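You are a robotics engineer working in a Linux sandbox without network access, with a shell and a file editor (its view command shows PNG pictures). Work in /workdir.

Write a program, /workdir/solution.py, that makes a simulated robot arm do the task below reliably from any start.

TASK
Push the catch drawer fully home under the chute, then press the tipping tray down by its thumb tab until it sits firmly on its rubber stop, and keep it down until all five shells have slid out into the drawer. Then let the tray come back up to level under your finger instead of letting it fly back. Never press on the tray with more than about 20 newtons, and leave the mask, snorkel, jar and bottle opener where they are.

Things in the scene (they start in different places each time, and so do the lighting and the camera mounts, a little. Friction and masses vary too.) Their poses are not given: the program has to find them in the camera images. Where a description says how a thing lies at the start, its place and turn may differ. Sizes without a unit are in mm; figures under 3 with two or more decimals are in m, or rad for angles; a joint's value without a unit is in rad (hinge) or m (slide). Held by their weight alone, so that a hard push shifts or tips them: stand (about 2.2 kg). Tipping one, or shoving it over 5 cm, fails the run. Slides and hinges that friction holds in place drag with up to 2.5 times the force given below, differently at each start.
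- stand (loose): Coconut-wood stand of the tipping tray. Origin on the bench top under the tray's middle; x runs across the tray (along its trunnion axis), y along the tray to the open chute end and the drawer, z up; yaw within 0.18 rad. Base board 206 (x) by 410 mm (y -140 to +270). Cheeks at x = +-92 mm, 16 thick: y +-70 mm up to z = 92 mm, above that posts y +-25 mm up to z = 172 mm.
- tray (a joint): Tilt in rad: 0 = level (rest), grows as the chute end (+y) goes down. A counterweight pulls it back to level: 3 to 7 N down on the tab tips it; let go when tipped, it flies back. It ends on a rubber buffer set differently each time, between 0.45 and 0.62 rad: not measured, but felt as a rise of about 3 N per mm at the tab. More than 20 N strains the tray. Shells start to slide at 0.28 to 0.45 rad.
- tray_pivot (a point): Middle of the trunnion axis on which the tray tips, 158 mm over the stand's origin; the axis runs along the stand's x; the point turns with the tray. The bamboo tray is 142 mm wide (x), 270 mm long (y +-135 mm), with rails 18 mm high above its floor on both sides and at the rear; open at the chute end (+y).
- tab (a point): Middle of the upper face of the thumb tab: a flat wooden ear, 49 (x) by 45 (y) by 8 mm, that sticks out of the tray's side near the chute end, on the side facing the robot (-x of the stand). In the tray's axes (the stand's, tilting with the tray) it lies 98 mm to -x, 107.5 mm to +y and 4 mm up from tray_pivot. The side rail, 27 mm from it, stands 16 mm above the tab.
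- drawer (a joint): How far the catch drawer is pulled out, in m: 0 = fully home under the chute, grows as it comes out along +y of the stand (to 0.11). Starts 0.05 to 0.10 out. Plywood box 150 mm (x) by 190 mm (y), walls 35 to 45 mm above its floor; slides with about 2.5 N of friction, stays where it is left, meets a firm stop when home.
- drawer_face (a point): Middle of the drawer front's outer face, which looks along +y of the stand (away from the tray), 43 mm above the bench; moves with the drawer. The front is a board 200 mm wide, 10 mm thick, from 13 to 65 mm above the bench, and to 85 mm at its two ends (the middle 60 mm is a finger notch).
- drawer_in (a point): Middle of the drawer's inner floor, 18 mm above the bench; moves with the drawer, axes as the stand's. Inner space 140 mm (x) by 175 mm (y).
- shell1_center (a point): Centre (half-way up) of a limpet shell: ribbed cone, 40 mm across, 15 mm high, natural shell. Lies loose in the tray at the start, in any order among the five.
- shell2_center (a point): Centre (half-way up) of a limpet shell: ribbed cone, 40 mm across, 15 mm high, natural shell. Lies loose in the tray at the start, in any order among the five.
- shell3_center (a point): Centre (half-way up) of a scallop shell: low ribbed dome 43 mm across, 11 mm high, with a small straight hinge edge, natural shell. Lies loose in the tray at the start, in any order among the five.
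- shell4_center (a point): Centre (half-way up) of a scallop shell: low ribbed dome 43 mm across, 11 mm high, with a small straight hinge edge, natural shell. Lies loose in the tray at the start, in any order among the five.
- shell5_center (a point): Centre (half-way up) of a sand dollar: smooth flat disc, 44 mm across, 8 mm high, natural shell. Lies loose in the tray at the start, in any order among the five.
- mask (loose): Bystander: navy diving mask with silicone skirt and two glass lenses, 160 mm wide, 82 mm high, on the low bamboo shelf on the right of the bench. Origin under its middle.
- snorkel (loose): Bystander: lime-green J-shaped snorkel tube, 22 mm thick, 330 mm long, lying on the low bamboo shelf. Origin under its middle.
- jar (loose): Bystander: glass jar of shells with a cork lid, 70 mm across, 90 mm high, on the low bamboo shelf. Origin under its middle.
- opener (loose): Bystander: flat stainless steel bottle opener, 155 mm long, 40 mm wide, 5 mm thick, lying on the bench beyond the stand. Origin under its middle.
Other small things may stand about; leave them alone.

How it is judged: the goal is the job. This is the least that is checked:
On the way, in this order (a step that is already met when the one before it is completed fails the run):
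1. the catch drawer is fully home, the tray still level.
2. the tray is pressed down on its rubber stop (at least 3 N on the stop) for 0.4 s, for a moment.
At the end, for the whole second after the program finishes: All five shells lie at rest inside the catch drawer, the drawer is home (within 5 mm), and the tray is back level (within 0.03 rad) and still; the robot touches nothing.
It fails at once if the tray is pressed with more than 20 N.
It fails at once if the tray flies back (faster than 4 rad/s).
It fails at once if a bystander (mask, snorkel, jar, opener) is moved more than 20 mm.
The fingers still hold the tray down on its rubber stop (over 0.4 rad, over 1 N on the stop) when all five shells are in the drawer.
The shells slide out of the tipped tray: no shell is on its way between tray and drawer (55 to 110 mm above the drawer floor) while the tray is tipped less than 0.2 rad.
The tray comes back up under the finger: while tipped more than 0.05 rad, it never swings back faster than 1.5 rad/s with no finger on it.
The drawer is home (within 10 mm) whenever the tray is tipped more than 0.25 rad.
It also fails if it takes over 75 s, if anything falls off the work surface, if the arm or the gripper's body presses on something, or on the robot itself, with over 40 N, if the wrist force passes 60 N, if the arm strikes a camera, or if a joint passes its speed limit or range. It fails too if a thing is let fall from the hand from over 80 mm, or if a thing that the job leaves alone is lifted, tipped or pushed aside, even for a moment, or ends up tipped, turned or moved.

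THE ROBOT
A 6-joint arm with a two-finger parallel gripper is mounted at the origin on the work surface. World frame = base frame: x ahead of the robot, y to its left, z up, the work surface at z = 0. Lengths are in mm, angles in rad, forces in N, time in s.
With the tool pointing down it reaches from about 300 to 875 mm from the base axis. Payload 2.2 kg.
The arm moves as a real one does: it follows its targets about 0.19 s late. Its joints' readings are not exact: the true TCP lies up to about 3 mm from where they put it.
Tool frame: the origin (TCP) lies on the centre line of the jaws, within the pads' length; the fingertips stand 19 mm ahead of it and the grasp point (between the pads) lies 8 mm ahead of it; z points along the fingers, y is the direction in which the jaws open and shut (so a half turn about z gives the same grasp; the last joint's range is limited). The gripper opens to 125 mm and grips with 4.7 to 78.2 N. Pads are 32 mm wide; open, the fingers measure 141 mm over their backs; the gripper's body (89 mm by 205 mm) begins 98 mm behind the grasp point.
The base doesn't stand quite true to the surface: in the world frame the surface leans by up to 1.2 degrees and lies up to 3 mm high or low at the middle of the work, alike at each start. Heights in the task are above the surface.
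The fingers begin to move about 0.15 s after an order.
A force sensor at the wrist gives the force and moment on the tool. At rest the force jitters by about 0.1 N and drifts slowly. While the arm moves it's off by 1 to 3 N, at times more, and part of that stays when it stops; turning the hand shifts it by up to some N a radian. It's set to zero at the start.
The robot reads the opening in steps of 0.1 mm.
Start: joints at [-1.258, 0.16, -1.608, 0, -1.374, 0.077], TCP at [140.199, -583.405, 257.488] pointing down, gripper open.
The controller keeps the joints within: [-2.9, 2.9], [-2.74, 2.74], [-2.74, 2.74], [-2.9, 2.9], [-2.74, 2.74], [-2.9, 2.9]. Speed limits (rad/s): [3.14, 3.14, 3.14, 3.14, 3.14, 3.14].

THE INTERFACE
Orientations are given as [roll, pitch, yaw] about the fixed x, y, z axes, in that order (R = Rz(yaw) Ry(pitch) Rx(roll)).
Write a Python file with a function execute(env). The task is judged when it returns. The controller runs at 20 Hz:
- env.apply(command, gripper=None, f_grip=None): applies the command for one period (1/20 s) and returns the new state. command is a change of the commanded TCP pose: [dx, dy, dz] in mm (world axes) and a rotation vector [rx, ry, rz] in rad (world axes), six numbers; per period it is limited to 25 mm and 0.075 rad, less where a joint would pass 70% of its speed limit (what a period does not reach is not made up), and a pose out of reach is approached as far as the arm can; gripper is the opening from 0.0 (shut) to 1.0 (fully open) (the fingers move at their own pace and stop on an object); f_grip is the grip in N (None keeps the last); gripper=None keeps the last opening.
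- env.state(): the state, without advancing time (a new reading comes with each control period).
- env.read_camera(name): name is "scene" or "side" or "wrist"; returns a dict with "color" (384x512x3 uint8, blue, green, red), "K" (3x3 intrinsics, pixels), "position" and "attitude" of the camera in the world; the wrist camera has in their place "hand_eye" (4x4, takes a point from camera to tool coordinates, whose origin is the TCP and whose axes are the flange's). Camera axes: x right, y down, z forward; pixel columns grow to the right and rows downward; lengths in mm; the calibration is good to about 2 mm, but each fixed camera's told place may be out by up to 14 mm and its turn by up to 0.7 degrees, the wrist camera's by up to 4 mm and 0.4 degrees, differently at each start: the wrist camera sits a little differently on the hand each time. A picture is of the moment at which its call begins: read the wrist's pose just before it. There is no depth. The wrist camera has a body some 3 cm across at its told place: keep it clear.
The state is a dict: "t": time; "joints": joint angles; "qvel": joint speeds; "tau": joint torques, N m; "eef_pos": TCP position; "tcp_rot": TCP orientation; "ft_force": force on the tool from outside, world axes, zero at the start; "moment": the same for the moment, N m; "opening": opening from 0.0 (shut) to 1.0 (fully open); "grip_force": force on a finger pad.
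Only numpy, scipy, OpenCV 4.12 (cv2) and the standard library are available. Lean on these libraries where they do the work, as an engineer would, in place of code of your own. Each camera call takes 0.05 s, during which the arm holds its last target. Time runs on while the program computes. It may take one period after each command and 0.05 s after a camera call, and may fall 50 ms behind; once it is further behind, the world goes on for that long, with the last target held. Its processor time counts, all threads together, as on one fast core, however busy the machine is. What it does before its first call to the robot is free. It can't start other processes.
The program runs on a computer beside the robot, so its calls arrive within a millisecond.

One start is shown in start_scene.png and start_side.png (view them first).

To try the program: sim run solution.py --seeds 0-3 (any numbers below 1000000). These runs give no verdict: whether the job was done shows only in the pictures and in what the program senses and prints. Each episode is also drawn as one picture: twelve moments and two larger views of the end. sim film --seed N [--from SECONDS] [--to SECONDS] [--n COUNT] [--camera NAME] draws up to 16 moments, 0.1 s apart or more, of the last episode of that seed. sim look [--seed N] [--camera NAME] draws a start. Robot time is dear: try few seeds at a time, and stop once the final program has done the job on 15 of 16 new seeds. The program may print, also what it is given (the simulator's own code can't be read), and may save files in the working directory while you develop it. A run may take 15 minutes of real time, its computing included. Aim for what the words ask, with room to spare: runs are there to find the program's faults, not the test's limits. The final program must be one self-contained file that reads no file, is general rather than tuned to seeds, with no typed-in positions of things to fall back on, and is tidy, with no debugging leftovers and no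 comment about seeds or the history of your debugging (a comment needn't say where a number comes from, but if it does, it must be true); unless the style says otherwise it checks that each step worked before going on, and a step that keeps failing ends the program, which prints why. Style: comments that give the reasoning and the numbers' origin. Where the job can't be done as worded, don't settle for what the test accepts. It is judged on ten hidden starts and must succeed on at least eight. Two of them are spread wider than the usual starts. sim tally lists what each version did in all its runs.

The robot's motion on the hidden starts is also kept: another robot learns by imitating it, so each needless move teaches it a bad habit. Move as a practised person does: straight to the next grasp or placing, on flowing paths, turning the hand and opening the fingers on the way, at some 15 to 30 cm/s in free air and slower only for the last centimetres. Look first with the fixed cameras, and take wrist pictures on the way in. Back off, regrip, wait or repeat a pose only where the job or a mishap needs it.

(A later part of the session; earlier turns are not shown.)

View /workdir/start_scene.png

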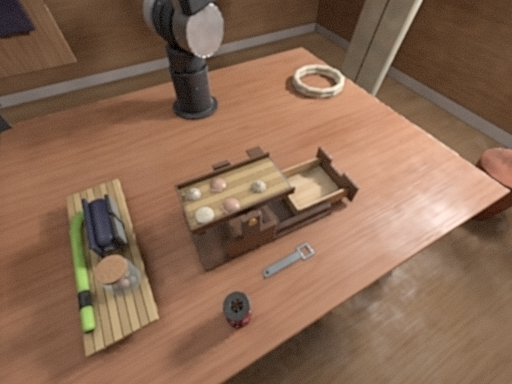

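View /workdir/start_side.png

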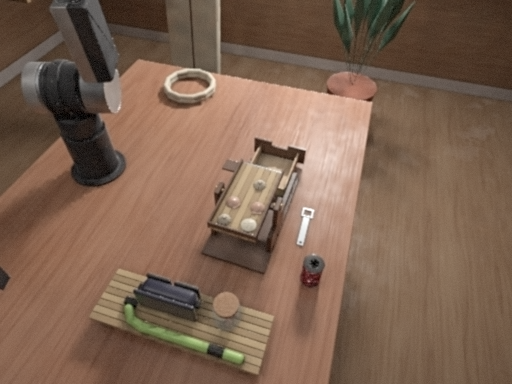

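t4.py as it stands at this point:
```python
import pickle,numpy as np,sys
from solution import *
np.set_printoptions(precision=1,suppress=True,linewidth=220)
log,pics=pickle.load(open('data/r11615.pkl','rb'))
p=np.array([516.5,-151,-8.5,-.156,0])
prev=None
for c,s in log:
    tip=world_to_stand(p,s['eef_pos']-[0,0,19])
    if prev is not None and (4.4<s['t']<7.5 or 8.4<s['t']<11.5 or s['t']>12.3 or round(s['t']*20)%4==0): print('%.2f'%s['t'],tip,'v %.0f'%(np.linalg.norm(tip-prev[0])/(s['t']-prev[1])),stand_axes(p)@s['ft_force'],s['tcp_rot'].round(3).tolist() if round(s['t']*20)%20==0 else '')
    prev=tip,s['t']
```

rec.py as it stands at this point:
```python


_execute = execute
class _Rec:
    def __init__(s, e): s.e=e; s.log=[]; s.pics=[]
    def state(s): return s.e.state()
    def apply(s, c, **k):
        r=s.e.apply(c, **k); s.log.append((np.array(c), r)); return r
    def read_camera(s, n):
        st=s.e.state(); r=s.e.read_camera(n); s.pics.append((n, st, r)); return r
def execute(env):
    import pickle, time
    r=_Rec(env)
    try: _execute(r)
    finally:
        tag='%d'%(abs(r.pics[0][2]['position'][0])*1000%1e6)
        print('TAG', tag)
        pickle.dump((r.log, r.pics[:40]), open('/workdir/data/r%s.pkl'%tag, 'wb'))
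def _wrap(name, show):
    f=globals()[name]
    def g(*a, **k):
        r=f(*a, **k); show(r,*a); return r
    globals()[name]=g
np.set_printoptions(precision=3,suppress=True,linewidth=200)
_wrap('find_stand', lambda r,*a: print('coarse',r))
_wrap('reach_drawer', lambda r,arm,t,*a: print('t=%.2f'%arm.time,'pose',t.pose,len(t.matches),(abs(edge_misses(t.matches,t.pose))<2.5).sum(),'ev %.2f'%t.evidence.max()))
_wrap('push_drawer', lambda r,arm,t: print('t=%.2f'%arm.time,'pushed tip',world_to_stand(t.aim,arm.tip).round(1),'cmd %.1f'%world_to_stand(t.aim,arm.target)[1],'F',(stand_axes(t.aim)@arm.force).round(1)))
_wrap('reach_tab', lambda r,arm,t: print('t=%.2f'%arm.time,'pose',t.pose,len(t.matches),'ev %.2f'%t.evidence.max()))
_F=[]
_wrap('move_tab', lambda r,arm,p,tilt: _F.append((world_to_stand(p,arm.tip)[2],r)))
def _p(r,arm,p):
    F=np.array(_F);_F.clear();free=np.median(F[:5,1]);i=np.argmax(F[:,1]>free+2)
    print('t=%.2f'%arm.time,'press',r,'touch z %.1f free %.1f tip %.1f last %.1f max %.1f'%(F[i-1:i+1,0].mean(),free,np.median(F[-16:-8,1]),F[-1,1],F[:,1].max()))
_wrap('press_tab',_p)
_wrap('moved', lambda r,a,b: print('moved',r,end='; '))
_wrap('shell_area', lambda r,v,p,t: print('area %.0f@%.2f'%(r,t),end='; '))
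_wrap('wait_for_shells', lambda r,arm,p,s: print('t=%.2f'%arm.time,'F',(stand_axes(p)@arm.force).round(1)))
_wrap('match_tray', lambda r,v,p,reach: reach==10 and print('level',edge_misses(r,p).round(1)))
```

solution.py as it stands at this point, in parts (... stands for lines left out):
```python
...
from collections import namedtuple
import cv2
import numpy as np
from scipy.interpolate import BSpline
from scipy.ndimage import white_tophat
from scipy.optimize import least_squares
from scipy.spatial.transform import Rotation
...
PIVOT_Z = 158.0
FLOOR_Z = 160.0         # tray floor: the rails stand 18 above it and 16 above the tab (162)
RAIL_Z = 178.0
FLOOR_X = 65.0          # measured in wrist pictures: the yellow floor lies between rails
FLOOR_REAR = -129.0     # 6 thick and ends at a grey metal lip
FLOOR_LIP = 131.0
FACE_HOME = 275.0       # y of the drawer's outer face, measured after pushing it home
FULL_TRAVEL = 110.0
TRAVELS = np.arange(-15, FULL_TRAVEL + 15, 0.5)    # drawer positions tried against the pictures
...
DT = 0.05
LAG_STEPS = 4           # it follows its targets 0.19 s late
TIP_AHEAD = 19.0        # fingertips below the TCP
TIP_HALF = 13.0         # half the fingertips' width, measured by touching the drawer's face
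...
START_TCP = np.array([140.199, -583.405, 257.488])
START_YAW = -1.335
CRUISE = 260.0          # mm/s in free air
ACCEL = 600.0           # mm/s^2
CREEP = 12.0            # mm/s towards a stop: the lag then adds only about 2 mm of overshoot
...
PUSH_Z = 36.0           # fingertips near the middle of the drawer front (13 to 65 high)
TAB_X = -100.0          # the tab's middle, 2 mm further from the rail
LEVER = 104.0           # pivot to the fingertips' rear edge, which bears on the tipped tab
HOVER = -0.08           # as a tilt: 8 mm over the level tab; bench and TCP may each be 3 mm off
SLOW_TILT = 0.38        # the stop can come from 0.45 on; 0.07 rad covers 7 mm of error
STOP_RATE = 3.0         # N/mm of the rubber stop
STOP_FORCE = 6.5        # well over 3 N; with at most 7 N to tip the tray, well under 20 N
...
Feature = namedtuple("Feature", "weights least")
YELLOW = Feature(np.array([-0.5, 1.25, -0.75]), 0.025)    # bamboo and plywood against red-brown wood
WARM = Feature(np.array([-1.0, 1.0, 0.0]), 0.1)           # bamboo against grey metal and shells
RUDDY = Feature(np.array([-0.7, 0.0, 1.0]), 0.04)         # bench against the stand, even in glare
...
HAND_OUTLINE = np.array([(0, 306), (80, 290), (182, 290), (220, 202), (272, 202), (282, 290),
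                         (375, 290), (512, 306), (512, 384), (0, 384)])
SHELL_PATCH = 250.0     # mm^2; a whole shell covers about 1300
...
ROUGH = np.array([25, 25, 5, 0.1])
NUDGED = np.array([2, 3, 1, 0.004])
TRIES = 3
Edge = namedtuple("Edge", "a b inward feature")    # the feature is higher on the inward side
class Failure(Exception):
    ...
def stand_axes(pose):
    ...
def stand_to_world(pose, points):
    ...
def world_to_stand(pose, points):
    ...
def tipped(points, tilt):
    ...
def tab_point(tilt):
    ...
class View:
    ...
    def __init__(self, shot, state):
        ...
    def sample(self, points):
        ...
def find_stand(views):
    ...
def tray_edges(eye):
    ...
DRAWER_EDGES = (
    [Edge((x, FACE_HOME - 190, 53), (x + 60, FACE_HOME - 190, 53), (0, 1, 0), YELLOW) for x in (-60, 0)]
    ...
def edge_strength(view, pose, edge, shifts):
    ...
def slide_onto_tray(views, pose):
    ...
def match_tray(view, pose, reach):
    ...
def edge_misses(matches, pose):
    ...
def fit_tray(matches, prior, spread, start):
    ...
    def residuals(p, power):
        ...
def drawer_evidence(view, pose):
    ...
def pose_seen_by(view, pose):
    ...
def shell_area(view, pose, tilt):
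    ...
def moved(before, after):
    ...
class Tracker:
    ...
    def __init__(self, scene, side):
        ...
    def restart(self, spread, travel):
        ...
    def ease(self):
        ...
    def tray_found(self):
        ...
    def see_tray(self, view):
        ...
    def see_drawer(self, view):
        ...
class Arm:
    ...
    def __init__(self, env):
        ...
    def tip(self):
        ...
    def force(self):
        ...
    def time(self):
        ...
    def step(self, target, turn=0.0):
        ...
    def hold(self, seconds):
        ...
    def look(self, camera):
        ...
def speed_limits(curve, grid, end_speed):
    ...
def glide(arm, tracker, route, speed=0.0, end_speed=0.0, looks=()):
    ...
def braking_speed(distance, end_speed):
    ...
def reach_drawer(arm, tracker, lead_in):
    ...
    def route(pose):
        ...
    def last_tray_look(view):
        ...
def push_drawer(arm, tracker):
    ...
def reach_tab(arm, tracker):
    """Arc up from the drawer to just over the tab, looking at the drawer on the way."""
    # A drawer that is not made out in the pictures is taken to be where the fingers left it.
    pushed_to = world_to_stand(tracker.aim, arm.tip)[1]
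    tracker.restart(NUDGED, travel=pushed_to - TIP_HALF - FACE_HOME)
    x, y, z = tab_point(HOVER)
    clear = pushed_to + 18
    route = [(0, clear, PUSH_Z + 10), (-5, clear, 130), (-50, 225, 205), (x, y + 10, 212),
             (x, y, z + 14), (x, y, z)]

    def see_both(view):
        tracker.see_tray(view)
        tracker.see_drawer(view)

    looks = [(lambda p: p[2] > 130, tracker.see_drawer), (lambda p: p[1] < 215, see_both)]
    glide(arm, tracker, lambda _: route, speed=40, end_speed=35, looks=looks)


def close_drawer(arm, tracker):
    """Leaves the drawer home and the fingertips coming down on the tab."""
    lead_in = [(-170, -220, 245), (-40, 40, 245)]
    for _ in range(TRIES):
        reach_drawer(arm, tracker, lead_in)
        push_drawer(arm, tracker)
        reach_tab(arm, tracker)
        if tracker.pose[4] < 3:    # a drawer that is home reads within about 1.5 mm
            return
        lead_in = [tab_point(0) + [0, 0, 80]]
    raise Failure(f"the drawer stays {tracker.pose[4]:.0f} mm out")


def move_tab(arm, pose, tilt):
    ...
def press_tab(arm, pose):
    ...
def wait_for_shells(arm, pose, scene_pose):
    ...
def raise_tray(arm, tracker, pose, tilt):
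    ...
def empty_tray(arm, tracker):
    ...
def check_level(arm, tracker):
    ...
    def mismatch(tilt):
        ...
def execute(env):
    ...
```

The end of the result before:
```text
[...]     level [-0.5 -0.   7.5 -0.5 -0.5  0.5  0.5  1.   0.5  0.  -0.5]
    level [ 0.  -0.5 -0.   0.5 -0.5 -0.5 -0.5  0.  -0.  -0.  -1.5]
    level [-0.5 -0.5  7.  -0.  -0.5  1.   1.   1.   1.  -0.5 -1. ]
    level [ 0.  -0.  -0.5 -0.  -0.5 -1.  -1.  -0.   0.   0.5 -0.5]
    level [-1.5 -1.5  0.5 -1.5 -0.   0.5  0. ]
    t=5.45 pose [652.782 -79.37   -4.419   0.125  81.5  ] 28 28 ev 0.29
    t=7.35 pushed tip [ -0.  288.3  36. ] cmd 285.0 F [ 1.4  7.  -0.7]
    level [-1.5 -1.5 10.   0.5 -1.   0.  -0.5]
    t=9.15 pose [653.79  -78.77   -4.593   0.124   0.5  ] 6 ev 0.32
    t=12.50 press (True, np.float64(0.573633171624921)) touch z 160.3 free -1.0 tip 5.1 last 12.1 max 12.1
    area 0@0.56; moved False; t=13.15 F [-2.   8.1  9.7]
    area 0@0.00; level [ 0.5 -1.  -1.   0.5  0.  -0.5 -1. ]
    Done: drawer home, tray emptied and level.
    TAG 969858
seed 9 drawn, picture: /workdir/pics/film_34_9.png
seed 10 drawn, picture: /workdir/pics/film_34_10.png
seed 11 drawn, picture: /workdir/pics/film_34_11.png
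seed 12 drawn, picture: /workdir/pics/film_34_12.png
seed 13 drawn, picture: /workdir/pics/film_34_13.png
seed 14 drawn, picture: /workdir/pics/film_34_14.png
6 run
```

```bash
cd /workdir; cat > t4.py <<'E'
import pickle,numpy as np,sys
from solution import *
np.set_printoptions(precision=1,suppress=True,linewidth=250)
for tag in sys.argv[1:]:
    log,pics=pickle.load(open('data/r%s.pkl'%tag,'rb'))
    V=[View(r,s) for n,s,r in pics]
    t=Tracker(V[0],V[1])
    for v in V[2:5]: t.see_tray(v)
    p=t.pose.copy()
    m=match_tray(V[-1],p,14);lip=edge_misses(m,p)[m[:,0,1]==FLOOR_LIP]
    p[2]=0;print(tag,'lip shift at end',lip)
    o=[]
    for c,s in log:
        tip=world_to_stand(p,s['eef_pos']-[0,0,19]);f=stand_axes(p)@s['ft_force']
        if tip[2]<45: o.append('%.1f:%.1f/%.0f'%(tip[1],f[1],f[2]))
    print(' '.join(o))
E
python3 t4.py 977795 964087 966322 8369 6729
```

View /workdir/pics/film_34_11.png

```text
977795 lip shift at end [2.  1.5]
365.0:1.6/-2 360.6:0.8/-0 356.2:-0.3/-1 352.7:-0.1/-1 350.4:-0.2/-1 348.3:-1.1/-0 346.2:-0.4/-0 344.1:0.1/0 342.0:0.7/0 340.8:5.3/-0 339.1:5.4/0 335.6:4.9/0 330.8:5.5/-0 325.7:4.7/0 320.3:4.5/-1 315.1:4.3/-1 310.3:4.5/-1 306.2:3.2/-1 302.8:4.2/-2 300.1:2.3/-2 298.1:2.8/-2 296.7:2.9/-2 295.7:3.2/-2 294.9:3.8/-2 294.2:3.7/-2 293.5:3.8/-2 292.9:3.8/-2 292.2:3.8/-2 291.6:4.1/-2 290.9:4.0/-2 290.3:3.8/-2 289.6:3.8/-2 289.0:3.3/-2 288.3:3.8/-2 287.7:3.8/-2 287.1:3.9/-2 286.4:4.2/-2 285.8:4.2/-1 285.2:4.3/-1 284.6:4.2/-2 284.0:4.2/-1 283.7:5.6/-2 283.7:7.3/-2 283.7:8.4/-1 283.7:8.9/-3 283.7:8.3/-5 283.6:5.3/-4 283.8:0.1/-1 284.9:-0.5/-2
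964087 lip shift at end [0.5 0. ]
388.6:-0.7/-1 384.4:-0.3/-0 379.8:-2.0/-1 376.0:-1.6/-2 373.4:-0.6/-1 371.3:-0.9/-0 369.2:-0.2/-1 367.9:3.3/1 367.1:4.2/0 365.3:4.0/0 362.3:3.3/0 358.8:2.6/0 354.2:3.6/1 348.4:3.5/0 341.9:4.8/-0 335.3:3.9/1 328.8:3.4/1 322.6:3.0/0 317.0:3.3/-0 312.0:2.8/-1 307.8:2.4/-1 304.2:3.2/-1 301.2:2.9/-0 299.0:2.5/0 297.3:2.6/-0 296.1:2.8/-0 295.2:2.8/0 294.5:3.6/0 293.8:3.5/0 293.1:3.1/0 292.5:3.6/0 291.8:3.0/-0 291.1:3.0/-0 290.5:2.9/0 289.8:2.9/0 289.2:3.0/0 288.9:4.5/-0 288.9:5.5/-0 288.8:6.9/-0 288.8:7.5/-1 288.8:7.8/-2 288.8:7.2/-3 288.6:4.3/-5 288.6:0.2/-3 289.3:-2.2/-2
966322 lip shift at end [-0.5 -1. ]
392.2:1.2/-2 387.8:0.8/-1 383.6:0.4/-1 380.6:0.2/-1 378.0:0.5/-1 375.8:0.7/-0 373.7:0.3/-0 372.6:5.3/1 372.4:8.6/0 370.6:8.7/-0 367.9:8.2/-0 364.8:9.2/-1 360.4:7.5/-0 355.0:6.9/-2 349.1:9.2/-2 343.0:8.4/-1 336.7:7.3/-2 330.4:8.2/-3 324.5:7.7/-4 319.1:7.2/-4 314.2:6.3/-6 310.0:7.7/-4 306.5:7.9/-4 303.6:7.1/-4 301.3:6.9/-4 299.6:7.3/-4 298.4:6.9/-4 297.5:7.3/-5 296.7:7.4/-5 296.0:7.6/-5 295.3:7.3/-5 294.7:7.5/-5 294.1:7.2/-5 293.5:7.2/-5 292.9:7.1/-5 292.3:7.2/-6 291.7:7.1/-5 291.1:7.2/-6 290.5:7.1/-6 289.9:7.1/-6 289.9:9.2/-5 289.8:10.7/-5 289.8:11.7/-5 289.8:11.9/-6 289.6:10.2/-8 289.6:4.8/-6 289.8:-1.7/-1 291.4:-0.7/-2
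8369 lip shift at end [-1.  -1.5]
387.8:0.2/-2 383.5:-0.1/-2 379.0:-0.2/-1 374.6:0.2/-2 371.7:-0.0/-1 369.9:-0.0/-0 368.2:0.7/-1 366.3:0.7/-1 364.3:0.4/-1 363.2:4.6/1 363.0:6.8/-0 361.7:7.6/-0 358.9:6.8/-0 355.5:6.6/-0 351.3:7.3/-2 346.0:6.5/-2 339.9:5.8/-2 333.7:6.9/-2 327.7:6.3/-3 321.9:6.7/-2 316.7:6.3/-3 312.2:4.9/-3 308.2:4.3/-4 304.9:4.6/-4 302.2:5.1/-4 300.1:5.2/-4 298.4:5.5/-4 297.3:5.6/-4 296.4:5.8/-3 295.7:5.7/-3 295.1:5.7/-4 294.4:5.7/-3 293.8:5.7/-4 293.2:5.5/-3 292.6:6.1/-4 292.0:5.7/-4 291.4:5.8/-4 290.8:5.7/-4 290.2:5.9/-4 289.6:6.0/-4 289.0:6.0/-4 288.4:5.7/-4 287.8:5.7/-4 287.5:7.3/-4 287.5:8.2/-4 287.5:9.9/-4 287.4:10.1/-5 287.2:9.1/-6 287.1:6.6/-6 287.3:2.0/-2 288.3:-0.7/-1
6729 lip shift at end [-1.  -1.5]
375.7:1.6/-1 371.6:0.1/-2 367.2:-0.1/-1 364.0:0.4/-1 361.8:-0.0/-1 359.9:0.7/-1 358.0:0.1/0 357.2:4.1/-1 355.6:4.6/-0 353.1:2.5/1 350.8:4.3/1 348.3:4.5/1 344.8:4.8/1 340.0:5.3/2 334.2:3.7/4 328.0:2.7/3 322.0:4.0/3 316.5:4.1/2 311.6:3.6/2 307.4:3.1/2 303.9:3.0/1 301.0:3.0/1 298.8:2.8/2 297.2:3.3/1 296.0:3.5/1 295.1:3.0/2 294.4:3.5/2 293.7:3.8/2 293.1:4.2/2 292.4:4.1/1 291.7:4.2/1 291.0:4.3/1 290.6:5.2/1 290.5:6.5/0 290.5:7.5/-0 290.5:7.6/-2 290.5:7.1/-2 290.5:5.3/-4 290.6:1.2/-2 291.3:-1.0/-1
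```

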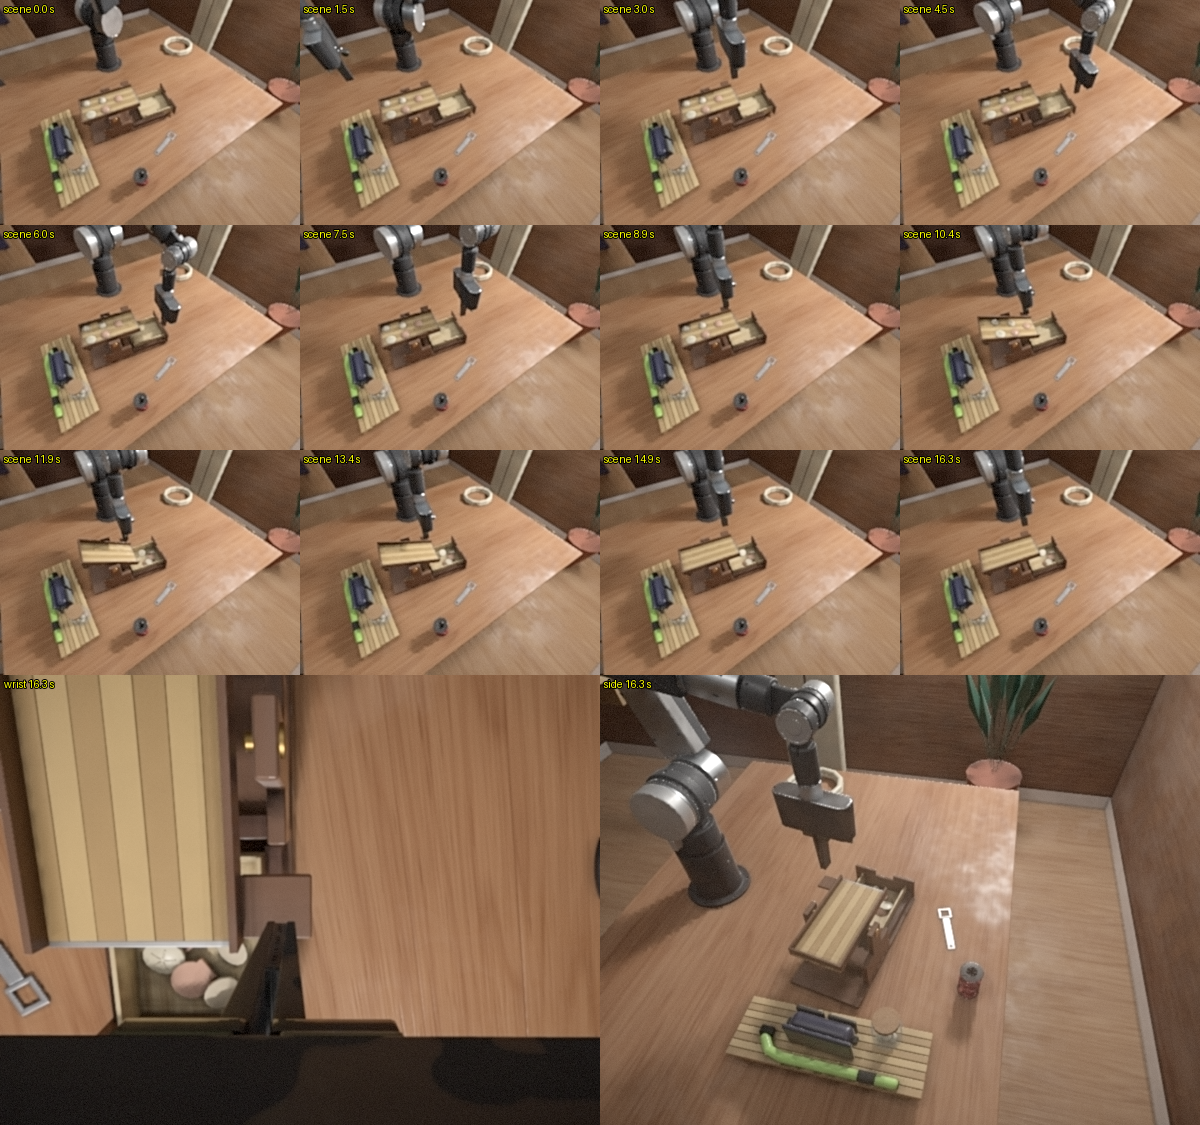

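```bash
cd /workdir; python3 - <<'E'
s=open('solution.py').read()
def R(a,b):
    global s
    assert s.count(a)==1,a
    s=s.replace(a,b)
R('''    def see_both(view):
''','''    def see_both(view):    # lip and drawer front in one picture: the camera's own error cancels
''')
R('''    looks = [(lambda p: p[2] > 130, tracker.see_drawer), (lambda p: p[1] < 215, see_both)]
''','''    looks = [(lambda p: p[1] < 250, see_both)]
''')
R("< 3:    # a drawer that is home reads within about 1.5 mm","< 3.5:    # a drawer that is home reads within about 2 mm")
open('solution.py','w').write(s)
E
sed -i "/^_wrap('match_tray/d" rec.py; cat solution.py rec.py > dev.py; sim run dev.py --seeds 15-18 | grep -v -e coarse -e TAG -e drawn; cat solution.py; awk 'length>110' solution.py
```

```text
seed 15: ran (21.05 s)
  peaks (forces smoothed over 0.04 s; joint_speed as a share of its limit): {'wrist_N': 11.3, 'joint_speed': 0.27}
  printed:
    t=5.15 pose [ 599.011 -139.648   -4.269   -0.17    77.5  ] 29 29 ev 0.32
    t=7.45 pushed tip [  0.9 286.7  36.4] cmd 280.2 F [ 1.   8.8 -4.7]
    t=9.25 pose [ 598.454 -146.946   -4.078   -0.17     4.5  ] 2 ev 0.11
    t=11.55 pose [ 597.846 -141.236   -4.121   -0.17     2.5  ] 19 15 ev 0.45
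    t=12.70 pushed tip [  0.1 288.   36.2] cmd 281.9 F [-0.3  8.8 -1.2]
    t=14.50 pose [ 596.822 -146.833   -3.926   -0.17     5.   ] 3 ev 0.11
    t=16.80 pose [ 597.788 -141.277   -3.93    -0.171    2.5  ] 19 15 ev 0.45
    t=17.95 pushed tip [  0.1 288.   36.2] cmd 281.9 F [-0.5  9.  -1.2]
    t=19.75 pose [ 596.824 -146.461   -3.748   -0.17     4.5  ] 3 ev 0.11
    Stopped: the drawer stays 4 mm out.
seed 16: ran (17.5 s)
  peaks (forces smoothed over 0.04 s; joint_speed as a share of its limit): {'wrist_N': 12.28, 'joint_speed': 0.25}
  printed:
    t=5.55 pose [616.087 -30.601  -3.29   -0.062  81.   ] 29 29 ev 0.44
    t=7.50 pushed tip [  0.2 287.2  36.2] cmd 284.3 F [ 0.6  6.2 -1.4]
    t=9.25 pose [617.031 -31.575  -3.345  -0.062   3.   ] 3 ev 0.17
    t=13.15 press (True, np.float64(0.6257287990032298)) touch z 162.1 free -0.4 tip 4.9 last 11.9 max 11.9
    area 0@0.61; moved False; t=13.80 F [-2.3  8.3  8.9]
    area 0@0.00; Done: drawer home, tray emptied and level.
seed 17: ran (15.95 s)
  peaks (forces smoothed over 0.04 s; joint_speed as a share of its limit): {'wrist_N': 13.34, 'joint_speed': 0.25}
  printed:
    t=5.20 pose [556.95  -91.953  -3.214  -0.053  59.   ] 28 28 ev 0.52
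    t=6.70 pushed tip [  0.7 291.8  36.3] cmd 288.1 F [ 2.1  8.1 -0.4]
    t=8.50 pose [556.9   -93.291  -3.182  -0.053   3.   ] 3 ev 0.08
    t=11.70 press (True, np.float64(0.5662784974338723)) touch z 160.3 free -0.7 tip 5.6 last 13.3 max 13.3
    area 0@0.55; moved False; t=12.35 F [-0.9  7.8 10.9]
    area 0@0.00; Done: drawer home, tray emptied and level.
seed 18: ran (22.25 s)
  peaks (forces smoothed over 0.04 s; joint_speed as a share of its limit): {'wrist_N': 12.87, 'joint_speed': 0.27}
  printed:
    t=5.00 pose [ 523.613 -145.572   -3.838   -0.156   97.5  ] 30 29 ev 0.49
    t=7.50 pushed tip [  0.5 285.5  36.2] cmd 279.6 F [ 0.2  9.6 -6. ]
    t=9.25 pose [ 523.212 -149.055   -3.744   -0.155    3.5  ] 3 ev 0.13
    t=11.55 pose [ 523.491 -146.055   -3.754   -0.157    1.5  ] 20 18 ev 0.54
    t=12.85 pushed tip [  0.1 286.   36.2] cmd 279.6 F [-1.2 10.8 -1.9]
    t=14.65 pose [ 523.139 -149.108   -3.671   -0.157    2.5  ] 3 ev 0.12
    t=18.00 press (True, np.float64(0.5645210137436052)) touch z 160.2 free -0.9 tip 5.3 last 13.0 max 13.2
    area 0@0.55; moved False; t=18.65 F [-1.7  7.6 10.5]
    area 0@0.00; Done: drawer home, tray emptied and level.
4 run
"""Push the catch drawer home, tip the shells into it and ease the tray back to level.

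The fixed cameras give the stand's place roughly; wrist pictures taken while flying over the
tray sharpen it. The shut fingers then do both jobs with one hand orientation, and both end
stops are found by feel. Units: mm, rad, N, s.
"""
from collections import namedtuple

import cv2
import numpy as np
from scipy.interpolate import BSpline
from scipy.ndimage import white_tophat
from scipy.optimize import least_squares
from scipy.spatial.transform import Rotation

# ---- The stand, in its own frame. From the task text unless marked "measured". ----
PIVOT_Z = 158.0
FLOOR_Z = 160.0         # tray floor: the rails stand 18 above it and 16 above the tab (162)
RAIL_Z = 178.0
FLOOR_X = 65.0          # measured in wrist pictures: the yellow floor lies between rails
FLOOR_REAR = -129.0     # 6 thick and ends at a grey metal lip
FLOOR_LIP = 131.0
FACE_HOME = 275.0       # y of the drawer's outer face, measured after pushing it home
FULL_TRAVEL = 110.0
TRAVELS = np.arange(-15, FULL_TRAVEL + 15, 0.5)    # drawer positions tried against the pictures

# ---- The robot. ----
DT = 0.05
LAG_STEPS = 4           # it follows its targets 0.19 s late
TIP_AHEAD = 19.0        # fingertips below the TCP
TIP_HALF = 13.0         # half the fingertips' width, measured by touching the drawer's face
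# Commands add to the commanded pose, which at the start is the task's stated one; the measured
# pose sags some 10 mm from it until the arm moves, so it is no use as the starting value.
START_TCP = np.array([140.199, -583.405, 257.488])
START_YAW = -1.335
CRUISE = 260.0          # mm/s in free air
ACCEL = 600.0           # mm/s^2
CREEP = 12.0            # mm/s towards a stop: the lag then adds only about 2 mm of overshoot

# ---- The two contacts. ----
PUSH_Z = 36.0           # fingertips near the middle of the drawer front (13 to 65 high)
TAB_X = -100.0          # the tab's middle, 2 mm further from the rail
LEVER = 104.0           # pivot to the fingertips' rear edge, which bears on the tipped tab
HOVER = -0.08           # as a tilt: 8 mm over the level tab; bench and TCP may each be 3 mm off
SLOW_TILT = 0.38        # the stop can come from 0.45 on; 0.07 rad covers 7 mm of error
STOP_RATE = 3.0         # N/mm of the rubber stop
STOP_FORCE = 6.5        # well over 3 N; with at most 7 N to tip the tray, well under 20 N

# ---- Pictures. Colour features are weights on log(B, G, R); a sum near 0 mutes shadows. ----
# least: the weakest step that counts as an edge, about a third of that measured on true ones.
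Feature = namedtuple("Feature", "weights least")
YELLOW = Feature(np.array([-0.5, 1.25, -0.75]), 0.025)    # bamboo and plywood against red-brown wood
WARM = Feature(np.array([-1.0, 1.0, 0.0]), 0.1)           # bamboo against grey metal and shells
RUDDY = Feature(np.array([-0.7, 0.0, 1.0]), 0.04)         # bench against the stand, even in glare
# What the shut hand hides of the wrist picture (pixels, with a margin).
HAND_OUTLINE = np.array([(0, 306), (80, 290), (182, 290), (220, 202), (272, 202), (282, 290),
                         (375, 290), (512, 306), (512, 384), (0, 384)])

SHELL_PATCH = 250.0     # mm^2; a whole shell covers about 1300

# How well a pose [x, y, z, yaw] is known: from the fixed cameras, which may be out by 14 mm and
# 0.7 degrees, and from the wrist camera after a push that may have nudged the stand.
ROUGH = np.array([25, 25, 5, 0.1])
NUDGED = np.array([2, 3, 1, 0.004])

TRIES = 3

Edge = namedtuple("Edge", "a b inward feature")    # the feature is higher on the inward side


class Failure(Exception):
    """A step that could not be done; the text says why."""


# ======================================== Geometry ========================================
# A pose is [x, y, z, yaw] of the stand, followed by the drawer's travel.

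def stand_axes(pose):
    """Rows: the stand's x, y and z axes in the world."""
    c, s = np.cos(pose[3]), np.sin(pose[3])
    return np.array([[c, s, 0], [-s, c, 0], [0, 0, 1]])


def stand_to_world(pose, points):
    return np.asarray(points) @ stand_axes(pose) + pose[:3]


def world_to_stand(pose, points):
    return (np.asarray(points) - pose[:3]) @ stand_axes(pose).T


def tipped(points, tilt):
    """Where points of the level tray go, in the stand's frame, when it is tipped."""
    c, s = np.cos(tilt), np.sin(tilt)
    pivot = np.array([0, 0, PIVOT_Z])
    return (np.asarray(points) - pivot) @ np.array([[1, 0, 0], [0, c, -s], [0, s, c]]) + pivot


def tab_point(tilt):
    """Fingertip position that holds the tray at tilt. It follows the tab's arc, so nothing rubs."""
    return tipped((TAB_X, LEVER, PIVOT_Z + 4), tilt) + [0, TIP_HALF, 0]


# ========================================= Vision =========================================

class View:
    """A picture together with the pose of the camera that took it."""

    def __init__(self, shot, state):
        self.K = np.array(shot["K"])
        self.log = cv2.GaussianBlur(np.log(shot["color"].astype(np.float32) + 8), (0, 0), 0.7)
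        self.clear = np.ones(self.log.shape[:2], np.uint8)
        if "hand_eye" in shot:
            tool = Rotation.from_euler("xyz", state["tcp_rot"]).as_matrix()
            hand_eye = np.array(shot["hand_eye"])
            self.R = tool @ hand_eye[:3, :3]
            self.origin = tool @ hand_eye[:3, 3] + state["eef_pos"]
            cv2.fillPoly(self.clear, [HAND_OUTLINE], 0)
        else:
            self.R = Rotation.from_euler("xyz", shot["attitude"]).as_matrix()
            self.origin = np.array(shot["position"])

    def sample(self, points):
        """Log colours at a 2-D array of world points, and which of them are in sight."""
        rays = (points - self.origin) @ self.R @ self.K.T
        pixels = (rays[..., :2] / np.maximum(rays[..., 2:], 1.0)).astype(np.float32)
        colours = cv2.remap(self.log, pixels, None, cv2.INTER_LINEAR, borderMode=cv2.BORDER_REPLICATE)
        return colours, cv2.remap(self.clear, pixels, None, cv2.INTER_NEAREST) > 0


def find_stand(views):
    """Rough pose from the fixed cameras: match the tray's yellow floor in top-down views.

    Only things at the tray's height coincide in the two views, which helps to rule out the
    equally yellow shelf and drawer. The drawer is taken as fully out until it has been seen.
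    """
    cell, half_cols, half_rows = 4.0, 24, 42      # the template: the floor and a 30 mm border
    x, y = np.meshgrid(np.arange(200, 950, cell), np.arange(-520, 480, cell))    # ahead of the arm
    plane = np.dstack([x, y, np.full_like(x, FLOOR_Z)])
    maps = [(view.sample(plane)[0] @ YELLOW.weights).astype(np.float32) for view in views]
    v, u = np.mgrid[-half_rows:half_rows + 1, -half_cols:half_cols + 1] * cell
    best_score, best_pose = -1.0, None
    for yaw in np.arange(-0.36, 0.361, 0.04):     # twice the stated range
        across, along = u * np.cos(yaw) + v * np.sin(yaw), v * np.cos(yaw) - u * np.sin(yaw)
        template = ((abs(across) < FLOOR_X) & (abs(along) < FLOOR_LIP)).astype(np.float32)
        beyond = along >= FLOOR_LIP               # may be drawer or bench: give it no say
        template[beyond] = template[~beyond].mean()
        scores = np.mean([cv2.matchTemplate(m, template, cv2.TM_CCOEFF_NORMED) for m in maps], axis=0)
        _, score, _, (col, row) = cv2.minMaxLoc(scores)
        if score > best_score:
            best_score = score
            best_pose = np.array([x[0, col + half_cols], y[row + half_rows, 0], 0, yaw, FULL_TRAVEL])
    if best_score < 0.35:
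        raise Failure(f"no tray in the fixed cameras' pictures (best match {best_score:.2f})")
    return best_pose


def tray_edges(eye):
    """The tray's clearest edges seen from eye, in short pieces: the outline of its yellow floor,
    and the tab and the far rail against the bench.

    A rail seen from outside hides the floor's own edge, and the rail's top takes its place.
    """
    edges = [Edge((-122.5, y, 162), (-122.5, y + 18, 162), (-1, 0, 0), RUDDY) for y in (89, 108)]
    if eye[0] < 0:
        edges += [Edge((71, y, RAIL_Z), (71, y + 45, RAIL_Z), (1, 0, 0), RUDDY) for y in (-130, -85, 40, 85)]
    for side in (-1, 1):
        x, z = side * FLOOR_X, RAIL_Z if side * eye[0] > FLOOR_X else FLOOR_Z
        edges += [Edge((x, y, z), (x, y + 55, z), (-side, 0, 0), YELLOW) for y in (-110, -55, 0, 55)]
    z = RAIL_Z if eye[1] < FLOOR_REAR else FLOOR_Z
    for x in (-45, 0):
        edges.append(Edge((x, FLOOR_REAR, z), (x + 45, FLOOR_REAR, z), (0, 1, 0), YELLOW))
        edges.append(Edge((x, FLOOR_LIP, FLOOR_Z), (x + 45, FLOOR_LIP, FLOOR_Z), (0, -1, 0), WARM))
    return edges


# Top edges of the drawer when home: its rear wall, and the front's two ends and finger notch.
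DRAWER_EDGES = (
    [Edge((x, FACE_HOME - 190, 53), (x + 60, FACE_HOME - 190, 53), (0, 1, 0), YELLOW) for x in (-60, 0)]
    + [Edge((x0, FACE_HOME, z), (x1, FACE_HOME, z), (0, 1, 0), RUDDY)
       for x0, x1, z in ((-95, -35, 85), (-25, 25, 65), (35, 95, 85))])


def edge_strength(view, pose, edge, shifts):
    """The feature's step across the edge, were it shifted inward by each of shifts; NaN if hidden.

    The cameras blur colour, so the step is taken over +-3 pixels. In log colours that blur also
    moves an edge about a pixel towards its dark, outer side, which is allowed for.
    """
    inward = np.array(edge.inward, float)
    pixel = np.linalg.norm(stand_to_world(pose, edge.a) - view.origin) / view.K[0, 0]
    points = np.linspace(edge.a, edge.b, 12) + (shifts[:, None, None] - 0.8 * pixel) * inward
    inner, inner_ok = view.sample(stand_to_world(pose, points + 3 * pixel * inward))
    outer, outer_ok = view.sample(stand_to_world(pose, points - 3 * pixel * inward))
    ok = inner_ok & outer_ok
    step = ((inner - outer) @ edge.feature.weights * ok).sum(1) / np.maximum(ok.sum(1), 1)
    return np.where(ok.sum(1) >= 8, step, np.nan)


def slide_onto_tray(views, pose):
    """Shift pose, by up to 70 mm along each of the stand's axes, to where the tray's edges get
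    most support from all the views together; single edges are too easily mistaken for shells."""
    shifts = np.arange(-70, 70.1, 1.5)
    support = np.zeros((2, len(shifts)))
    for view in views:
        for edge in tray_edges(world_to_stand(pose, view.origin)):
            axis = np.argmax(np.abs(edge.inward))
            strength = edge_strength(view, pose, edge, shifts * edge.inward[axis])
            support[axis] += np.clip(np.nan_to_num(strength) / edge.feature.least, 0, 4)
    shift = np.where(support.max(1) > 2, shifts[support.argmax(1)], 0)
    return np.r_[stand_to_world(pose, (*shift, 0)), pose[3:]]


def match_tray(view, pose, reach):
    """Find the tray's edges within reach of where pose puts them.

    Each row: point on the model's edge, inward, camera origin, world point where it was seen.
    """
    shifts = np.arange(-reach, reach + 0.1, 0.5)
    rows = []
    for edge in tray_edges(world_to_stand(pose, view.origin)):
        strength = edge_strength(view, pose, edge, shifts)
        if np.isnan(strength).mean() > 0.3 or np.nanmax(strength) < edge.feature.least:
            continue
        middle = np.mean([edge.a, edge.b], axis=0)
        seen = middle + shifts[np.nanargmax(strength)] * np.array(edge.inward)
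        rows.append([middle, edge.inward, view.origin, stand_to_world(pose, seen)])
    return np.array(rows, float).reshape(-1, 4, 3)


def edge_misses(matches, pose):
    """By how much each matched sight line misses its edge of a stand at pose."""
    point, inward, origin, seen = matches.transpose(1, 0, 2)
    eye = world_to_stand(pose, origin)
    sight = world_to_stand(pose, seen) - eye
    hit = eye + sight * ((point[:, 2] - eye[:, 2]) / sight[:, 2])[:, None]
    return ((hit - point) * inward).sum(1)


def fit_tray(matches, prior, spread, start):
    """The pose near prior (good to spread) that best explains the matches, stray ones aside."""
    def residuals(p, power):
        misses = edge_misses(matches, p)
        return np.r_[misses / (1 + (misses / 1.5) ** 2) ** power, (p - prior[:4]) / spread]
< truncated lines 289-330 >
...colours @ WARM.weights, colours[..., 0]):
        rise = np.ma.array(feature, mask=~visible)
        rise = (rise - np.ma.median(rise, axis=0)).filled(0)
        shell = shell & (white_tophat(np.maximum(rise, 0), size=(45, 1), mode="constant") > 0.07)
    shell = cv2.morphologyEx(shell.astype(np.uint8), cv2.MORPH_OPEN, np.ones((5, 5), np.uint8))
    areas = cv2.connectedComponentsWithStats(shell)[2][1:, cv2.CC_STAT_AREA]
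    return areas.max(initial=0) * cell ** 2


def moved(before, after):
    """Whether something the size of a shell's rim has moved between two views from one place."""
    lit = np.maximum(before.log, after.log).mean(2) > np.log(60)    # dark pixels are too noisy
    return np.sum(lit & (abs(after.log - before.log).mean(2) > 0.2)) > 300


class Tracker:
    """What is known of the stand, sharpened by each wrist picture taken on the way."""

    def __init__(self, scene, side):
        self.scene = scene
        # Shells and the yellow drawer can draw the match some centimetres along the tray; the
        # tray's edges put that right.
        rough = find_stand([scene, side])
        self.pose = np.mean([pose_seen_by(view, rough) for view in (scene, side)], axis=0)
        self.aim = self.pose.copy()    # the pose to move by
        self.restart(ROUGH, FULL_TRAVEL)

    def restart(self, spread, travel):
        """Forget the pictures so far and keep only the pose, taken as good to spread."""
        self.pose[4] = travel
        self.prior, self.spread = self.pose.copy(), spread
        self.views, self.matches = [], np.empty((0, 4, 3))
        self.evidence = np.zeros(len(TRAVELS))

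    def ease(self):
        """Let the aim trail the pose, so that paths built on it have no kinks. It stays on the
        bench: the fitted height mostly absorbs the wrist camera's own error."""
        self.aim += 0.25 * (self.pose * [1, 1, 0, 1, 1] - self.aim)

    def tray_found(self):
        """The tray's sides, its lip and the tab have all been seen where the pose puts them."""
        x, y, _ = self.matches[abs(edge_misses(self.matches, self.pose)) < 2.5, 0].T
        return np.sum(abs(x) >= FLOOR_X) >= 6 and np.sum(y == FLOOR_LIP) >= 2 and np.any(x < TAB_X)

    def see_tray(self, view):
        self.views.append(view)
        if self.spread is ROUGH and not self.tray_found():
            self.pose = slide_onto_tray(self.views, self.pose)
            self.prior[:2] = self.pose[:2]
        for reach in (10, 5):
            self.matches = np.vstack([match_tray(v, self.pose, reach) for v in self.views])
            self.pose = fit_tray(self.matches, self.prior, self.spread, start=self.pose)

    def see_drawer(self, view):
        self.evidence += drawer_evidence(view, self.pose)
        if self.evidence.max() > 0.04:
            self.pose[4] = self.prior[4] = TRAVELS[self.evidence.argmax()]


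# ========================================= Motion =========================================

class Arm:
    """Position control of the shut fingertips, with the hand pointing down."""

    def __init__(self, env):
        self.env = env
        self.state = env.state()
        self.target = START_TCP - [0, 0, TIP_AHEAD]
        self.yaw = START_YAW

    @property
    def tip(self):
        return np.array(self.state["eef_pos"]) - [0, 0, TIP_AHEAD]

    @property
    def force(self):
        return np.array(self.state["ft_force"])

    @property
    def time(self):
        return self.env.state()["t"]

    def step(self, target, turn=0.0):
        move = target - self.target
        move *= 24.0 / max(np.linalg.norm(move), 24.0)    # the controller drops what is over 25 mm
        self.state = self.env.apply(np.r_[move, 0, 0, turn], gripper=0.0)
        self.target = self.target + move
        self.yaw += turn

    def hold(self, seconds):
        for _ in range(round(seconds / DT)):
            self.step(self.target)

    def look(self, camera):
        state = self.env.state()
        return View(self.env.read_camera(camera), state)


def speed_limits(curve, grid, end_speed):
    """Arc length along the curve, and the squared speed from which every bend and the end
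    can still be met within ACCEL."""
    length = np.r_[0, np.cumsum(np.linalg.norm(np.diff(curve(grid), axis=0), axis=1))]
    d1, d2 = curve(grid, 1), curve(grid, 2)
    bend = np.linalg.norm(np.cross(d1, d2), axis=1) / np.linalg.norm(d1, axis=1) ** 3
    limit = np.minimum(CRUISE ** 2, ACCEL / np.maximum(bend, 1e-6))
    limit[-1] = end_speed ** 2
    braking = 2 * ACCEL * length
    return length, np.minimum.accumulate((limit + braking)[::-1])[::-1] - braking


def glide(arm, tracker, route, speed=0.0, end_speed=0.0, looks=()):
    """Flow through free air along a spline, turning the jaws' axis onto the stand's x.

    route(pose) gives the spline's corners in the stand's frame; it is asked again every period,
    so the path follows what the pictures reveal. looks lists (condition on the fingertips'
    place in the stand's frame, use of the wrist picture taken once it holds).
    """
    start, looks = arm.target.copy(), list(looks)
    grid = np.linspace(0, 1, 300)
    u, clock = 0.0, arm.time - DT
    while u < 1:
        tracker.ease()
        corners = np.vstack([start, stand_to_world(tracker.aim, route(tracker.aim))])
        curve = BSpline(np.r_[0, 0, 0, np.linspace(0, 1, len(corners) - 2), 1, 1, 1], corners, 3)
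        length, limit = speed_limits(curve, grid, end_speed)
        dt, clock = min(arm.time - clock, 1.5 * DT), arm.time    # partly make up for a picture
        done = np.interp(u, grid, length)
        allowed = np.sqrt(max(np.interp(done + speed * dt / 2, length, limit), 0))
        speed = max(min(speed + ACCEL * DT, allowed), CREEP)
        u = np.interp(done + speed * dt, length, grid)
        turn = 0.15 * (tracker.aim[3] - np.pi / 2 - arm.yaw)
        arm.step(curve(u), np.clip(turn, -speed * DT / 700, speed * DT / 700))
        if np.linalg.norm(arm.force) > 25:    # far above the sensor's error and the drawer's push
            raise Failure("the hand met something on a path that should be free")
        if looks and looks[0][0](world_to_stand(tracker.aim, arm.tip)):
            looks.pop(0)[1](arm.look("wrist"))


def braking_speed(distance, end_speed):
    """Speed from which gentle braking comes down to end_speed within distance."""
    return np.sqrt(end_speed ** 2 + ACCEL * max(distance, 0))


# ======================================== The job =========================================

def reach_drawer(arm, tracker, lead_in):
    """Fly along the tray, some 65 mm over its rails, and swing down in front of the drawer."""
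    def route(pose):
        touch = FACE_HOME + pose[4] + TIP_HALF
        return lead_in + [(0, touch - 70, 230), (0, touch + 35, 150), (0, touch + 35, PUSH_Z + 10),
                          (0, touch + 22, PUSH_Z), (0, touch + 6, PUSH_Z)]

    def last_tray_look(view):
        tracker.see_tray(view)
        if not tracker.tray_found():
            raise Failure("the wrist camera did not find the tray where the fixed cameras put it")
        tracker.see_drawer(view)

    # The camera trails the fingertips by 70 mm: it sees the tray's rear, then its lip, then the
    # drawer's rear wall as that comes out from under the tray.
    looks = [(lambda p: p[1] > 0, tracker.see_tray), (lambda p: p[1] > 110, tracker.see_tray),
             (lambda p: p[1] > 200, last_tray_look), (lambda p: p[1] > 270, tracker.see_drawer)]
    glide(arm, tracker, route, end_speed=40, looks=looks)


def push_drawer(arm, tracker):
    """Push the drawer in until its stop is felt, creeping over the last millimetres."""
    pose = tracker.aim.copy()
    outward = stand_axes(pose)[1]
    home = FACE_HOME + TIP_HALF
    touch = home + pose[4]
    # Over a long push the drawer's drag gets measured and a small rise marks the stop. After a
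    # short one the rise must also exceed the worst drag, 2.5 x 2.5 N.
    rise = 2.5 if pose[4] > 35 else 9.0
    y, speed = world_to_stand(pose, arm.target)[1], 40.0
    drags, places = [arm.force @ outward], []
    while y > home - 12:
        cruise = 130 if y < touch - 6 else 40    # meet the face gently
        speed = min(speed + ACCEL * DT, cruise, braking_speed(y - speed * DT - home - 6, CREEP))
        y -= speed * DT
        arm.step(stand_to_world(pose, (0, y, PUSH_Z)))
        force = arm.force @ outward
        places.append(world_to_stand(pose, arm.tip)[1])
        if force > 20:
            return    # jammed: the camera check that follows decides what to do
        if places[-1] > home + 40:
            continue
        excess = force - np.median(drags)
        stalled = len(places) > 2 and places[-3] - places[-1] < CREEP * DT
        if places[-1] < home + 10 and (excess > 2 * rise or (excess > rise and stalled)):
            return
        drags.append(force)


def reach_tab(arm, tracker):
    """Arc up from the drawer to just over the tab, looking at the drawer on the way."""
    # A drawer that is not made out in the pictures is taken to be where the fingers left it.
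    pushed_to = world_to_stand(tracker.aim, arm.tip)[1]
    tracker.restart(NUDGED, travel=pushed_to - TIP_HALF - FACE_HOME)
    x, y, z = tab_point(HOVER)
    clear = pushed_to + 18
    route = [(0, clear, PUSH_Z + 10), (-5, clear, 130), (-50, 225, 205), (x, y + 10, 212),
             (x, y, z + 14), (x, y, z)]

    def see_both(view):    # lip and drawer front in one picture: the camera's own error cancels
        tracker.see_tray(view)
        tracker.see_drawer(view)

    looks = [(lambda p: p[1] < 250, see_both)]
    glide(arm, tracker, lambda _: route, speed=40, end_speed=35, looks=looks)


def close_drawer(arm, tracker):
    """Leaves the drawer home and the fingertips coming down on the tab."""
    lead_in = [(-170, -220, 245), (-40, 40, 245)]
    for _ in range(TRIES):
        reach_drawer(arm, tracker, lead_in)
        push_drawer(arm, tracker)
        reach_tab(arm, tracker)
        if tracker.pose[4] < 3.5:    # a drawer that is home reads within about 2 mm
            return
        lead_in = [tab_point(0) + [0, 0, 80]]
    raise Failure(f"the drawer stays {tracker.pose[4]:.0f} mm out")


def move_tab(arm, pose, tilt):
    """Command one period along the tab's arc; returns the force felt square to the tab."""
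    arm.step(stand_to_world(pose, tab_point(tilt)))
    return stand_axes(pose) @ arm.force @ [0, np.sin(tilt), np.cos(tilt)]


def press_tab(arm, pose):
    """Tip the tray until it sits firmly on its stop.

    Returns whether the stop was felt, and the last tilt commanded.
    """
    tilts, forces, speed, slow_tilt = [HOVER], [], 35.0, SLOW_TILT
    while tilts[-1] < slow_tilt:
        cruise = 65 if tilts[-1] > 0.04 else 35    # land on the tab gently
        speed = min(speed + 10, cruise, braking_speed((slow_tilt - tilts[-1]) * LEVER - speed * DT, CREEP))
        tilts.append(tilts[-1] + speed * DT / LEVER)
        forces.append(move_tab(arm, pose, tilts[-1]))
        if len(forces) > LAG_STEPS and forces[-1] > np.median(forces[:LAG_STEPS]) + 2:
            # A tab that is met early stands higher than thought, and so does its stop.
            slow_tilt = min(slow_tilt, tilts[-1 - LAG_STEPS] + SLOW_TILT)

    tipping = np.median(forces[-8:])
    if tipping < np.median(forces[:LAG_STEPS]) + 1:    # the tray takes 3 N or more: a miss
        return False, tilts[-1]

    # The force felt now answers the command of LAG_STEPS ago. Aiming from that command, by the
    # depth of rubber still wanted, reaches the goal without overshoot; off the stop it creeps.
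    goal = tipping + STOP_FORCE
    deadline = arm.time + 8
    while min(forces[-4:]) < goal - 1.5:
        if tilts[-1] > 0.75 or arm.time > deadline:    # the stop lies at 0.62 at most
            return False, tilts[-1]
        wanted = tilts[-LAG_STEPS] + (goal - forces[-1]) / STOP_RATE / LEVER
        back = 0.02 if forces[-1] > goal else 0.0
        tilts.append(tilts[-1] + np.clip(wanted - tilts[-1], -back, CREEP * DT / LEVER))
        forces.append(move_tab(arm, pose, tilts[-1]))
    return True, tilts[-1]


def wait_for_shells(arm, pose, scene_pose):
    """Hold the tray down until the scene camera sees it empty and the wrist camera, which looks
    at the chute and the drawer, sees that the last shell has come to rest."""
    _, y, z = world_to_stand(pose, arm.tip)
    tilt = np.arctan2(4, LEVER) + np.arctan2(PIVOT_Z - z, y - TIP_HALF)
    deadline = arm.time + 8
    while arm.time < deadline:
        empty = shell_area(arm.look("scene"), scene_pose, tilt) < SHELL_PATCH
        before = arm.look("wrist")
        arm.hold(0.5)
        if empty and not moved(before, arm.look("wrist")):
            return


def raise_tray(arm, tracker, pose, tilt):
    """Retrace the arc at no more than 0.6 rad/s, set the tray down softly and lift off."""
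    speed = 0.0
    while tilt > HOVER:
        speed = min(speed + 10, 60, braking_speed((tilt - 0.06) * LEVER, 30))
        tilt -= speed * DT / LEVER
        move_tab(arm, pose, tilt)
    route = tab_point(tilt) + np.outer([10, 25, 40], [0, 0, 1])
    glide(arm, tracker, lambda _: route, speed=speed)
    arm.hold(LAG_STEPS * DT)


def empty_tray(arm, tracker):
    """Starts with the fingertips coming down on the tab; ends with them clear of the level tray."""
    for attempt in range(TRIES):
        if attempt:
            tracker.restart(ROUGH, travel=0)
            tracker.see_tray(arm.look("wrist"))
            route = tab_point(HOVER) + np.outer([20, 10, 0], [0, 0, 1])
            glide(arm, tracker, lambda _: route, end_speed=35)
        pose = tracker.aim.copy()
        on_stop, tilt = press_tab(arm, pose)
        scene_pose = pose_seen_by(tracker.scene, pose)
        if on_stop:
            wait_for_shells(arm, pose, scene_pose)
        raise_tray(arm, tracker, pose, tilt)
        if on_stop and shell_area(arm.look("scene"), scene_pose, 0.0) < SHELL_PATCH:
            return
    raise Failure("shells are still in the tray" if on_stop else "the tray's rubber stop was not felt")


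def check_level(arm, tracker):
    """Find the tilt that best explains the tray's edges in a wrist picture."""
    matches = match_tray(arm.look("wrist"), tracker.pose, 10)

    def mismatch(tilt):
        moved = matches.copy()
        moved[:, 0] = tipped(matches[:, 0], tilt)
        return np.minimum(abs(edge_misses(moved, tracker.pose)), 3).sum()

    # The pictures are good to a millimetre or two, which is about 0.03 rad here.
    if len(matches) < 3 or min(np.arange(0, 0.2, 0.01), key=mismatch) > 0.06:
        raise Failure("the tray does not look level again")


def execute(env):
    arm = Arm(env)
    try:
        tracker = Tracker(arm.look("scene"), arm.look("side"))
        close_drawer(arm, tracker)
        empty_tray(arm, tracker)
        check_level(arm, tracker)
        print("Done: drawer home, tray emptied and level.")
    except Failure as failure:
        print(f"Stopped: {failure}.")
```

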